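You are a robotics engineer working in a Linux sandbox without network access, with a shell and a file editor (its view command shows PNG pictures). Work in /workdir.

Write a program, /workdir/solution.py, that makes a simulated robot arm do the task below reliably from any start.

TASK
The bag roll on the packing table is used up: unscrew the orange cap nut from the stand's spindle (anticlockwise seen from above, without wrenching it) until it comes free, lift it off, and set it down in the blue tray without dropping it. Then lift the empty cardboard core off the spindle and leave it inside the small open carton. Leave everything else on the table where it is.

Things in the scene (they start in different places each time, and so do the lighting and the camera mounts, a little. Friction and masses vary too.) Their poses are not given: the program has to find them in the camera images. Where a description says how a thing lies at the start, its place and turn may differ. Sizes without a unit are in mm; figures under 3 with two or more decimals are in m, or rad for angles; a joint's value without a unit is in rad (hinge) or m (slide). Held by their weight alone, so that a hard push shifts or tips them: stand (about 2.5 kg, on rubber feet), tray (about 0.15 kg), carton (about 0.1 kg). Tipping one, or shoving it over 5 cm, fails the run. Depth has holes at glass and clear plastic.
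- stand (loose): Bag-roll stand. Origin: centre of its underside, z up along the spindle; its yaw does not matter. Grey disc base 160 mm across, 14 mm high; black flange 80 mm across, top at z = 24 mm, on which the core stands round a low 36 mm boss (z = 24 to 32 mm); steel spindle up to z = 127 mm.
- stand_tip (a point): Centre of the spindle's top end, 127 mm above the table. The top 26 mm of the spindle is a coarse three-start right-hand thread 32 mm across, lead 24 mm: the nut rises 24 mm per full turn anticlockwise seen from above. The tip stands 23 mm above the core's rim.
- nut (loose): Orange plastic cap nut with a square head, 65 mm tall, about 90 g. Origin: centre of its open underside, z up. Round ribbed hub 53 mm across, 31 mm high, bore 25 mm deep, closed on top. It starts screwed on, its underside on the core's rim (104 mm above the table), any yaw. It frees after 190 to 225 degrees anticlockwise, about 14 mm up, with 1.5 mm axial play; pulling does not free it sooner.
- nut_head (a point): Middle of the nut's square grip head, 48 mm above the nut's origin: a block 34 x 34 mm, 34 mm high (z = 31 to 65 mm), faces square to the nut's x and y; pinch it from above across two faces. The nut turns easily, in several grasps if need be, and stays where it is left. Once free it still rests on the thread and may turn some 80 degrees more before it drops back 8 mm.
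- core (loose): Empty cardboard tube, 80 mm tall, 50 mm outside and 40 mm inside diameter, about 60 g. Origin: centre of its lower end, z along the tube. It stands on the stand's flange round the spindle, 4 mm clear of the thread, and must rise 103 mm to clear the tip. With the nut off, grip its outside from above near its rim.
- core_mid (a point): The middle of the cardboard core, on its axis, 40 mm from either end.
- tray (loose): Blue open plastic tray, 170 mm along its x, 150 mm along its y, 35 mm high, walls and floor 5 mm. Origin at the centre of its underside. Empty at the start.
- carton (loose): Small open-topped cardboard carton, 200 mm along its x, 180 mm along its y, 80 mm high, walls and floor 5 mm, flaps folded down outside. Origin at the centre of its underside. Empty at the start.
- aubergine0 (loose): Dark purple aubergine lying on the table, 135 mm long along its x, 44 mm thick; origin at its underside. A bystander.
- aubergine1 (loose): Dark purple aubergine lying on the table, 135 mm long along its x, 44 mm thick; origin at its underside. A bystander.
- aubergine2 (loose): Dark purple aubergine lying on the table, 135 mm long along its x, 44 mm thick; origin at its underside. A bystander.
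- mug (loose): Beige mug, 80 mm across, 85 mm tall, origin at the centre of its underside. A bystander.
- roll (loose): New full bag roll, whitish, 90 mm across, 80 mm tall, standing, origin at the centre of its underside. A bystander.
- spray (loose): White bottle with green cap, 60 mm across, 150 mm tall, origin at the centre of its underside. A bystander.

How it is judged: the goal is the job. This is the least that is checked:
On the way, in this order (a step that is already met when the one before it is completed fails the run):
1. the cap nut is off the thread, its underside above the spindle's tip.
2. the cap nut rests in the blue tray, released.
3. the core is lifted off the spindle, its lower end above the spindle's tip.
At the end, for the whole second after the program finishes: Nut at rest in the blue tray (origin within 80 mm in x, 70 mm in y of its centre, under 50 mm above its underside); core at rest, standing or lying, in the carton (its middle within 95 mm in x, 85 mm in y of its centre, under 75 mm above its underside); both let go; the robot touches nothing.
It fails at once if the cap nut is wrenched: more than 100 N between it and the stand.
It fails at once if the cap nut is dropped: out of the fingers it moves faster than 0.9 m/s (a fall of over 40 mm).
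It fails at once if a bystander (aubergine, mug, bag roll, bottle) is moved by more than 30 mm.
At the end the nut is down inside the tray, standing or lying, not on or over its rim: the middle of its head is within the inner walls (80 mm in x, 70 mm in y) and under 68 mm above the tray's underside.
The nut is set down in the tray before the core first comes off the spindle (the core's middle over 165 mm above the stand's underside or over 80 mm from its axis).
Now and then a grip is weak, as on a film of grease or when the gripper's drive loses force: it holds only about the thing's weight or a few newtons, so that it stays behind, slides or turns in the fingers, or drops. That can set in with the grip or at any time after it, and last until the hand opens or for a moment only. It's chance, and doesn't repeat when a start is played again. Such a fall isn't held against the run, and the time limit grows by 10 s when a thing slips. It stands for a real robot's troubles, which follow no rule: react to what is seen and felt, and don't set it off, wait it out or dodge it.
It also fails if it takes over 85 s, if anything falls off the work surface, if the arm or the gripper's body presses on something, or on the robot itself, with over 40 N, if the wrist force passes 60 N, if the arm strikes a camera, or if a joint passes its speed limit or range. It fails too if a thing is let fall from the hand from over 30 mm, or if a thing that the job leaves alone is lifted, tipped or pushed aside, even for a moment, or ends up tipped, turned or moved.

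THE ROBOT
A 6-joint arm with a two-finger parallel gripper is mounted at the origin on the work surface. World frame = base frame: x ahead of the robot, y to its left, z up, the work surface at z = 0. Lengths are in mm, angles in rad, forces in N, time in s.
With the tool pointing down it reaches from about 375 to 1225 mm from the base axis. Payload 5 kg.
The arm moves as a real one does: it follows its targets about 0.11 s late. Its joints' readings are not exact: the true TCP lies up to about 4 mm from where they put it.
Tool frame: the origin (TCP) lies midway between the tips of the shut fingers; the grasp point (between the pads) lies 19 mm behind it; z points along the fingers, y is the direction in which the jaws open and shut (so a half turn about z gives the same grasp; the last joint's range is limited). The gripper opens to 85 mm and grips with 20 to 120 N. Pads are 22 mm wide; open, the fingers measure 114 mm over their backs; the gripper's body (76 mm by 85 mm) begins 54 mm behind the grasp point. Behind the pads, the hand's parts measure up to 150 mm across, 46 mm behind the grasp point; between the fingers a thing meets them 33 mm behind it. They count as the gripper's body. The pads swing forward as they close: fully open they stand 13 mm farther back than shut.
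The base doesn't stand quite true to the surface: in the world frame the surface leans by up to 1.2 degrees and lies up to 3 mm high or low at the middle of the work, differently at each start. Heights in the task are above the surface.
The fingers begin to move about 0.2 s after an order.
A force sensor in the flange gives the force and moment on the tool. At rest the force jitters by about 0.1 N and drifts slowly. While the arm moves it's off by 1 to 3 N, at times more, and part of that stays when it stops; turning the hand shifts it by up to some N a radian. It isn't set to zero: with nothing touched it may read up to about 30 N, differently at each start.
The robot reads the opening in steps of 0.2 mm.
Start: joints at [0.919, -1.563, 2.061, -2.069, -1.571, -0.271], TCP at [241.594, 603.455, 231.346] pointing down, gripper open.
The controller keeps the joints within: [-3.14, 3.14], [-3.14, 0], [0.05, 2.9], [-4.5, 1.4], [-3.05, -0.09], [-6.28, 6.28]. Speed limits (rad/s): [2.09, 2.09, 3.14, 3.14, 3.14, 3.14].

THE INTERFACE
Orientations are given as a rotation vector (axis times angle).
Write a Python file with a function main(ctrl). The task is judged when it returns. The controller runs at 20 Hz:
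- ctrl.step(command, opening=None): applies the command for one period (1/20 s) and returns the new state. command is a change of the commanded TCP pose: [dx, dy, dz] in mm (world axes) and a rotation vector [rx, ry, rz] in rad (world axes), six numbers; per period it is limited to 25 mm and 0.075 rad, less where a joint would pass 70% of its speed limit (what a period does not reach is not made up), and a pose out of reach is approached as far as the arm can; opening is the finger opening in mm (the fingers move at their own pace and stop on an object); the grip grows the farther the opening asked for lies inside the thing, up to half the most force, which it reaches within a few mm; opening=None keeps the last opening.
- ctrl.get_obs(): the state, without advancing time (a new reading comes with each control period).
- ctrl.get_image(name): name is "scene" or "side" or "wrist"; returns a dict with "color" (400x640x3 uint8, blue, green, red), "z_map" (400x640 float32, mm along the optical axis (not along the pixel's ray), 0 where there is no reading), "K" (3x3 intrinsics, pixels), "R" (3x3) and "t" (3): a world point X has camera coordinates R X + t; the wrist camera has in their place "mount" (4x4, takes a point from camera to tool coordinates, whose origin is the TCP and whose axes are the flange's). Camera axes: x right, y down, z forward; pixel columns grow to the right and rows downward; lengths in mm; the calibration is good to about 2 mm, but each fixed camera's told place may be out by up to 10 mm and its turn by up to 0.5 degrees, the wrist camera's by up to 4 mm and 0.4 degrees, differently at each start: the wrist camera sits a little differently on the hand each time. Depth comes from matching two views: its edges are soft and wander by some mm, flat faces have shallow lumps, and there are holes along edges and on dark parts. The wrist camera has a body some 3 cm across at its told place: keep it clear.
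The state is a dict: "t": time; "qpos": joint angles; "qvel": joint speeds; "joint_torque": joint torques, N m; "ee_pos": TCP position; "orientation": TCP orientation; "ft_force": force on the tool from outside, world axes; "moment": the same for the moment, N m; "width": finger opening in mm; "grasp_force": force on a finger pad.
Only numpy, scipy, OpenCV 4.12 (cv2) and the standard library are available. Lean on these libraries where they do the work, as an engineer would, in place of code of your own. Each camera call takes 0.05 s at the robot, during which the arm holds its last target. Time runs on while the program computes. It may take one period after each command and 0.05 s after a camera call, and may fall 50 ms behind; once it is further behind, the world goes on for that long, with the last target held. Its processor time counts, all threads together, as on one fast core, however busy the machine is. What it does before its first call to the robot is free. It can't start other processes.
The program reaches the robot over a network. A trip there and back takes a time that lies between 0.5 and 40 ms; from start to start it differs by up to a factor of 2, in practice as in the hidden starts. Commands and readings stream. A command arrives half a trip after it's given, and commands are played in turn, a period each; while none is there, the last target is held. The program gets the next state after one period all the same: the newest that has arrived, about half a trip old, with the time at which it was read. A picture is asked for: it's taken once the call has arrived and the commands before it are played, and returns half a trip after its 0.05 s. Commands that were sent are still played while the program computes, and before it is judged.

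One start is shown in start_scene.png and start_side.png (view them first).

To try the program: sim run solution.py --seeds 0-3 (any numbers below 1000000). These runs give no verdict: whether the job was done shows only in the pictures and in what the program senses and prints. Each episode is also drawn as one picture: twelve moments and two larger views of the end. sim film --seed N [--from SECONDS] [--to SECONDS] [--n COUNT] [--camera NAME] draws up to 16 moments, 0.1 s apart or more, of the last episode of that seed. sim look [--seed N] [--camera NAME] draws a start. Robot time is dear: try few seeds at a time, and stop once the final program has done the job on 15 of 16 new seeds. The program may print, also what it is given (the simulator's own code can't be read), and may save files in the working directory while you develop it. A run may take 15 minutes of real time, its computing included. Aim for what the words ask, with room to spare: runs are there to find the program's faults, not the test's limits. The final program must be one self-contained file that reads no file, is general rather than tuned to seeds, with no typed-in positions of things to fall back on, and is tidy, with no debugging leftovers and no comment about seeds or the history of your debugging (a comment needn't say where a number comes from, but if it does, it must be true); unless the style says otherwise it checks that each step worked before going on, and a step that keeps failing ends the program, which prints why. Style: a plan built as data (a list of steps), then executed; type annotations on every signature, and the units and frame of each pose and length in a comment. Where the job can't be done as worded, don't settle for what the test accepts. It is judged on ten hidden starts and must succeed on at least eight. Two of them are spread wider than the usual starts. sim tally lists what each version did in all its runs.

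View /workdir/start_scene.png

View /workdir/start_side.png

```bash
cd /workdir; ls -la; sim --help; sim run --help; sim look --help; sim film --help; nproc; python3 -V
```

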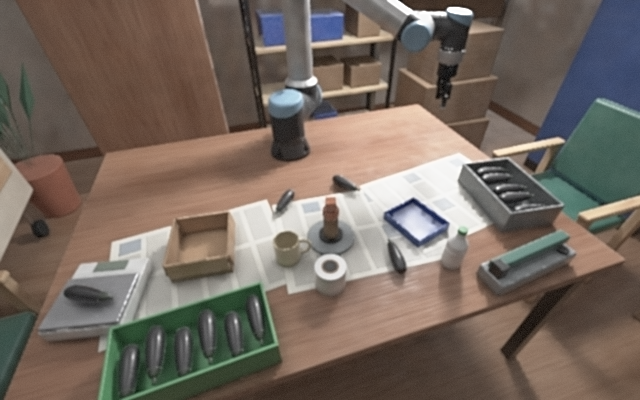

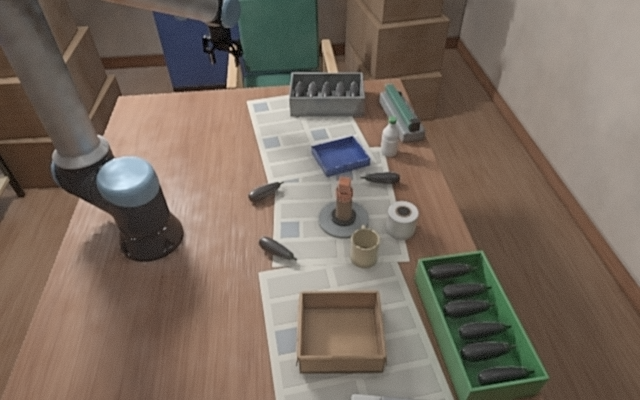

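```text
total 720
drwxr-xr-x  3 agent agent   4096 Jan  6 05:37 .
drwxr-xr-x 23 root  root    4096 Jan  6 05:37 ..
drwxr-xr-x  2 agent agent   4096 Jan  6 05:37 pics
-rw-r--r--  1 agent agent 360915 Jan  1  1970 start_scene.png
-rw-r--r--  1 agent agent 358137 Jan  1  1970 start_side.png
usage: sim [-h] {run,look,film,tally} ...

positional arguments:
  {run,look,film,tally}

options:
  -h, --help            show this help message and exit
usage: sim run [-h] [--seeds SEEDS] [--film] program

positional arguments:
  program

options:
  -h, --help     show this help message and exit
  --seeds SEEDS
  --film
usage: sim look [-h] [--seed SEED] [--camera CAMERA]

options:
  -h, --help       show this help message and exit
  --seed SEED
  --camera CAMERA
usage: sim film [-h] [--seed SEED] [--from START] [--to STOP] [--n N]
                [--camera CAMERA]

options:
  -h, --help       show this help message and exit
  --seed SEED
  --from START
  --to STOP
  --n N
  --camera CAMERA
4
Python 3.13.15
```

```bash
cd /workdir; mkdir -p data; cat > grab.py <<'E'
import pickle, os, numpy as np
def main(ctrl):
    o=ctrl.get_obs()
    d={n:ctrl.get_image(n) for n in ("scene","side","wrist")}
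    d['obs']=o
    k="%08d"%(int(abs(d['scene']['t'][0])*1e4))
    pickle.dump(d,open(f'/workdir/data/s_{k}.pkl','wb'))
    print(k)
    print(o)
    for n in ("scene","side"): print(n,d[n]['K'].ravel(),-d[n]['R'].T@d[n]['t'])
    print(d['wrist']['K'],d['wrist']['mount'])
E
time sim run grab.py --seeds 0-7; ls data pics
```

```text
seed 0: ran (1.47 s)
  peaks (forces smoothed over 0.04 s; joint_speed as a share of its limit): {'wrist_N': 0.02, 'joint_speed': 0.0}
  printed:
    01192562
    {'t': 0.0, 'qpos': array([ 0.91899799, -1.5633009 ,  2.0612036 , -2.06879925, -1.57079942,
           -0.27100535]), 'qvel': array([ 1.76311928e-03, -1.34434954e-03, -3.89774332e-03, -1.67041248e-03,
           -3.43232828e-03,  8.39787335e-05]), 'joint_torque': array([-7.59422310e-03, -4.27361112e+01, -4.11866686e+01, -4.11444476e+00,
           -1.43785859e-02,  9.07805524e-03]), 'ee_pos': array([241.59379896, 603.45281474, 231.34438508]), 'orientation': array([-2.60167830e+00, -1.76087828e+00, -1.50790705e-04]), 'ft_force': array([  6.55478923,  12.33183172, -20.63881891]), 'moment': array([ 0.29950586, -0.38440114, -0.13395393]), 'grasp_force': 0.0, 'width': 85.47}
    scene [308.85934694   0.         324.84291042   0.         308.85934694
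     202.04665748   0.           0.           1.        ] [1273.55292391 -213.1340553   806.2202824 ]
    side [459.27536811   0.         321.69653409   0.         459.27536811
     198.08634957   0.           0.           1.        ] [ 422.02608239 -987.21398281 1058.1866799 ]
    [[418.4003914    0.         318.12464492]
     [  0.         418.4003914  196.61685045]
     [  0.           0.           1.        ]] [[-1.38736862e-03 -9.64613450e-01 -2.63664498e-01  6.76329314e+01]
     [ 9.99998942e-01 -1.22280280e-03 -7.88256019e-04 -1.11379395e+01]
     [ 4.37952673e-04 -2.63665312e-01  9.64614126e-01 -1.42944060e+02]
     [ 0.00000000e+00  0.00000000e+00  0.00000000e+00  1.00000000e+00]]
seed 1: ran (1.47 s)
  peaks (forces smoothed over 0.04 s; joint_speed as a share of its limit): {'wrist_N': 0.03, 'joint_speed': 0.0}
  printed:
    01443238
    {'t': 0.0, 'qpos': array([ 0.91900054, -1.56329867,  2.06120028, -2.06880163, -1.57079868,
           -0.27099877]), 'qvel': array([-0.00081998,  0.00076698, -0.00327783, -0.0003444 ,  0.00382539,
            0.00310227]), 'joint_torque': array([-8.93445355e-01, -4.13079904e+01, -4.16123466e+01, -4.15109163e+00,
           -7.99569470e-04,  2.11470873e-02]), 'ee_pos': array([241.59370749, 603.45568009, 231.3453353 ]), 'orientation': array([-2.60168036e+00, -1.76087204e+00, -1.55576913e-04]), 'ft_force': array([  1.76279407, -11.94628676,  -5.32712473]), 'moment': array([-0.12572709,  0.04966879, -0.14414336]), 'grasp_force': 0.0, 'width': 85.47}
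    scene [308.85934694   0.         324.84291042   0.         308.85934694
     202.04665748   0.           0.           1.        ] [1290.32545763 -223.5622461   751.32611774]
    side [459.27536811   0.         321.69653409   0.         459.27536811
     198.08634957   0.           0.           1.        ] [ 439.27015433 -960.27478562 1083.65166332]
    [[418.4003914    0.         318.12464492]
     [  0.         418.4003914  196.61685045]
     [  0.           0.           1.        ]] [[-1.38736862e-03 -9.64613450e-01 -2.63664498e-01  6.76327538e+01]
     [ 9.99998942e-01 -1.22280280e-03 -7.88256019e-04 -1.11364994e+01]
     [ 4.37952673e-04 -2.63665312e-01  9.64614126e-01 -1.42942224e+02]
     [ 0.00000000e+00  0.00000000e+00  0.00000000e+00  1.00000000e+00]]
seed 2: ran (1.47 s)
  peaks (forces smoothed over 0.04 s; joint_speed as a share of its limit): {'wrist_N': 0.04, 'joint_speed': 0.0}
  printed:
    01044684
    {'t': 0.0, 'qpos': array([ 0.9190037 , -1.56329863,  2.06120205, -2.0687995 , -1.5708013 ,
           -0.27099688]), 'qvel': array([-0.00122463, -0.0016127 ,  0.0018059 ,  0.0019448 ,  0.00137119,
           -0.00281768]), 'joint_torque': array([ 2.07345065e-01, -4.31209269e+01, -4.10845050e+01, -4.10570570e+00,
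           -9.32663678e-03, -1.63072602e-02]), 'ee_pos': array([241.5914251 , 603.45470369, 231.34395603]), 'orientation': array([-2.60168233e+00, -1.76087578e+00, -1.51022873e-04]), 'ft_force': array([ -0.49246701,  -4.39607182, -17.76223846]), 'moment': array([ 0.16018597,  0.23908324, -0.06278039]), 'grasp_force': 0.0, 'width': 85.47}
    scene [308.85934694   0.         324.84291042   0.         308.85934694
     202.04665748   0.           0.           1.        ] [1288.51515357 -205.69458727  787.27229455]
    side [459.27536811   0.         321.69653409   0.         459.27536811
     198.08634957   0.           0.           1.        ] [ 414.86449104 -970.28003836 1089.45109851]
    [[418.4003914    0.         318.12464492]
     [  0.         418.4003914  196.61685045]
     [  0.           0.           1.        ]] [[-1.38736862e-03 -9.64613450e-01 -2.63664498e-01  6.76360596e+01]
     [ 9.99998942e-01 -1.22280280e-03 -7.88256019e-04 -1.11395500e+01]
     [ 4.37952673e-04 -2.63665312e-01  9.64614126e-01 -1.42937815e+02]
     [ 0.00000000e+00  0.00000000e+00  0.00000000e+00  1.00000000e+00]]
seed 3: ran (1.47 s)
  peaks (forces smoothed over 0.04 s; joint_speed as a share of its limit): {'wrist_N': 0.03, 'joint_speed': 0.0}
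  printed:
    01069764
    {'t': 0.0, 'qpos': array([ 0.91900147, -1.56329901,  2.06119939, -2.06879984, -1.57079549,
           -0.27100037]), 'qvel': array([-1.97733612e-03,  1.90423389e-03,  1.90212803e-05,  2.46073780e-03,
           -1.17058013e-03, -2.08497893e-03]), 'joint_torque': array([ 1.05254299e+00, -4.34047337e+01, -4.10068914e+01, -4.07234710e+00,
            3.79438584e-02, -3.18529871e-03]), 'ee_pos': array([241.59238688, 603.45643804, 231.34588535]), 'orientation': array([-2.60167577e+00, -1.76087373e+00, -1.53141548e-04]), 'ft_force': array([5.8784561 , 0.11359919, 0.81702562]), 'moment': array([ 0.00253705, -0.07827262, -0.03634227]), 'grasp_force': 0.0, 'width': 85.47}
    scene [308.85934694   0.         324.84291042   0.         308.85934694
     202.04665748   0.           0.           1.        ] [1276.03659462 -213.87914324  800.88389584]
    side [459.27536811   0.         321.69653409   0.         459.27536811
     198.08634957   0.           0.           1.        ] [ 379.99907638 -953.80933845 1058.36861891]
    [[418.4003914    0.         318.12464492]
     [  0.         418.4003914  196.61685045]
     [  0.           0.           1.        ]] [[-1.38736862e-03 -9.64613450e-01 -2.63664498e-01  6.76336747e+01]
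     [ 9.99998942e-01 -1.22280280e-03 -7.88256019e-04 -1.11387093e+01]
     [ 4.37952673e-04 -2.63665312e-01  9.64614126e-01 -1.42943217e+02]
     [ 0.00000000e+00  0.00000000e+00  0.00000000e+00  1.00000000e+00]]
seed 4: ran (1.46 s)
  peaks (forces smoothed over 0.04 s; joint_speed as a share of its limit): {'wrist_N': 0.03, 'joint_speed': 0.0}
  printed:
    01279651
    {'t': 0.0, 'qpos': array([ 0.91900103, -1.56329865,  2.06120122, -2.06879789, -1.5707982 ,
           -0.27100019]), 'qvel': array([-0.00034241,  0.00100397, -0.00113098, -0.00142108, -0.00177038,
            0.00060608]), 'joint_torque': array([-6.44514493e-01, -4.14219147e+01, -4.16111302e+01, -4.14453408e+00,
           -3.31804933e-02, -1.24025599e-02]), 'ee_pos': array([241.59231983, 603.45460245, 231.34428899]), 'orientation': array([-2.60167953e+00, -1.76087511e+00, -1.48333600e-04]), 'ft_force': array([-14.78578913,  -1.36149474,  -4.40071965]), 'moment': array([ 0.00877351,  0.46029057, -0.16263656]), 'grasp_force': 0.0, 'width': 85.47}
    scene [308.85934694   0.         324.84291042   0.         308.85934694
     202.04665748   0.           0.           1.        ] [1298.24869725 -182.64315051  786.98889309]
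    side [459.27536811   0.         321.69653409   0.         459.27536811
     198.08634957   0.           0.           1.        ] [ 449.71941607 -986.0999014  1103.19712578]
    [[418.4003914    0.         318.12464492]
     [  0.         418.4003914  196.61685045]
     [  0.           0.           1.        ]] [[-1.38736862e-03 -9.64613450e-01 -2.63664498e-01  6.76316683e+01]
     [ 9.99998942e-01 -1.22280280e-03 -7.88256019e-04 -1.11347229e+01]
     [ 4.37952673e-04 -2.63665312e-01  9.64614126e-01 -1.42942384e+02]
     [ 0.00000000e+00  0.00000000e+00  0.00000000e+00  1.00000000e+00]]
seed 5: ran (1.46 s)
  peaks (forces smoothed over 0.04 s; joint_speed as a share of its limit): {'wrist_N': 0.03, 'joint_speed': 0.0}
  printed:
    01127560
    {'t': 0.0, 'qpos': array([ 0.91900146, -1.56330121,  2.06120057, -2.06880352, -1.57079783,
           -0.2710033 ]), 'qvel': array([ 0.00107711,  0.00395686, -0.00162727, -0.00332624,  0.00116568,
           -0.0001902 ]), 'joint_torque': array([-3.72785508e-03, -4.31953867e+01, -4.11033707e+01, -4.08516960e+00,
           -4.61658181e-02,  1.05439007e-02]), 'ee_pos': array([241.59311155, 603.45625831, 231.34697687]), 'orientation': array([-2.60167379e+00, -1.76087793e+00, -1.61323199e-04]), 'ft_force': array([  2.71107514, -14.46436671,  -2.86830799]), 'moment': array([-0.86561681, -0.28255534,  0.60054024]), 'grasp_force': 0.0, 'width': 85.47}
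    scene [308.85934694   0.         324.84291042   0.         308.85934694
     202.04665748   0.           0.           1.        ] [1281.79518359 -227.36113852  785.47402793]
    side [459.27536811   0.         321.69653409   0.         459.27536811
     198.08634957   0.           0.           1.        ] [ 402.56448007 -983.72569465 1071.4741982 ]
    [[418.4003914    0.         318.12464492]
     [  0.         418.4003914  196.61685045]
     [  0.           0.           1.        ]] [[-1.38736862e-03 -9.64613450e-01 -2.63664498e-01  6.76362245e+01]
     [ 9.99998942e-01 -1.22280280e-03 -7.88256019e-04 -1.11406737e+01]
     [ 4.37952673e-04 -2.63665312e-01  9.64614126e-01 -1.42939181e+02]
     [ 0.00000000e+00  0.00000000e+00  0.00000000e+00  1.00000000e+00]]
seed 6: ran (1.47 s)
  peaks (forces smoothed over 0.04 s; joint_speed as a share of its limit): {'wrist_N': 0.02, 'joint_speed': 0.0}
  printed:
    01351855
    {'t': 0.0, 'qpos': array([ 0.91899778, -1.56330153,  2.06120042, -2.0688009 , -1.57080216,
           -0.27099732]), 'qvel': array([-0.00198181,  0.0033257 ,  0.0001453 , -0.00188321, -0.00117886,
            0.00104703]), 'joint_torque': array([-7.77424568e-01, -4.17256687e+01, -4.15132110e+01, -4.11430899e+00,
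           -3.81386393e-03,  1.01867572e-02]), 'ee_pos': array([241.59591323, 603.45405378, 231.34694886]), 'orientation': array([-2.60168628e+00, -1.76086805e+00, -1.60271915e-04]), 'ft_force': array([-6.32717054, 16.49516022,  1.81418042]), 'moment': array([0.43185923, 0.14997849, 0.10162026]), 'grasp_force': 0.0, 'width': 85.47}
    scene [308.85934694   0.         324.84291042   0.         308.85934694
     202.04665748   0.           0.           1.        ] [1287.1885937  -209.33784718  788.93339514]
    side [459.27536811   0.         321.69653409   0.         459.27536811
     198.08634957   0.           0.           1.        ] [ 435.61216393 -974.82672464 1083.141582  ]
    [[418.4003914    0.         318.12464492]
     [  0.         418.4003914  196.61685045]
     [  0.           0.           1.        ]] [[-1.38736862e-03 -9.64613450e-01 -2.63664498e-01  6.76327559e+01]
     [ 9.99998942e-01 -1.22280280e-03 -7.88256019e-04 -1.11369499e+01]
     [ 4.37952673e-04 -2.63665312e-01  9.64614126e-01 -1.42942951e+02]
     [ 0.00000000e+00  0.00000000e+00  0.00000000e+00  1.00000000e+00]]
seed 7: ran (1.46 s)
  peaks (forces smoothed over 0.04 s; joint_speed as a share of its limit): {'wrist_N': 0.03, 'joint_speed': 0.0}
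  printed:
    01234712
    {'t': 0.0, 'qpos': array([ 0.91899867, -1.5632985 ,  2.06119996, -2.06880448, -1.57079825,
           -0.2710024 ]), 'qvel': array([-0.00152588,  0.00011176,  0.00020605,  0.00063224,  0.00301472,
           -0.00231493]), 'joint_torque': array([ 5.17493284e-01, -4.35153574e+01, -4.09796215e+01, -4.04205673e+00,
           -2.02243744e-02, -3.16350795e-02]), 'ee_pos': array([241.59534957, 603.45611034, 231.34576824]), 'orientation': array([-2.60167768e+00, -1.76087356e+00, -1.59822043e-04]), 'ft_force': array([  3.48337445, -11.56893976,   1.2493489 ]), 'moment': array([-0.24452763, -0.07629865,  0.00237447]), 'grasp_force': 0.0, 'width': 85.47}
    scene [308.85934694   0.         324.84291042   0.         308.85934694
     202.04665748   0.           0.           1.        ] [1259.24565796 -230.48748932  769.30268773]
    side [459.27536811   0.         321.69653409   0.         459.27536811
     198.08634957   0.           0.           1.        ] [ 392.11261876 -994.96902637 1073.53246218]
    [[418.4003914    0.         318.12464492]
     [  0.         418.4003914  196.61685045]
     [  0.           0.           1.        ]] [[-1.38736862e-03 -9.64613450e-01 -2.63664498e-01  6.76307632e+01]
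     [ 9.99998942e-01 -1.22280280e-03 -7.88256019e-04 -1.11334654e+01]
     [ 4.37952673e-04 -2.63665312e-01  9.64614126e-01 -1.42942875e+02]
     [ 0.00000000e+00  0.00000000e+00  0.00000000e+00  1.00000000e+00]]
8 run
data:
s_01044684.pkl
s_01069764.pkl
s_01127560.pkl
s_01192562.pkl
s_01234712.pkl
s_01279651.pkl
s_01351855.pkl
s_01443238.pkl

pics:

real	0m9.971s
user	0m0.024s
sys	0m0.005s
```

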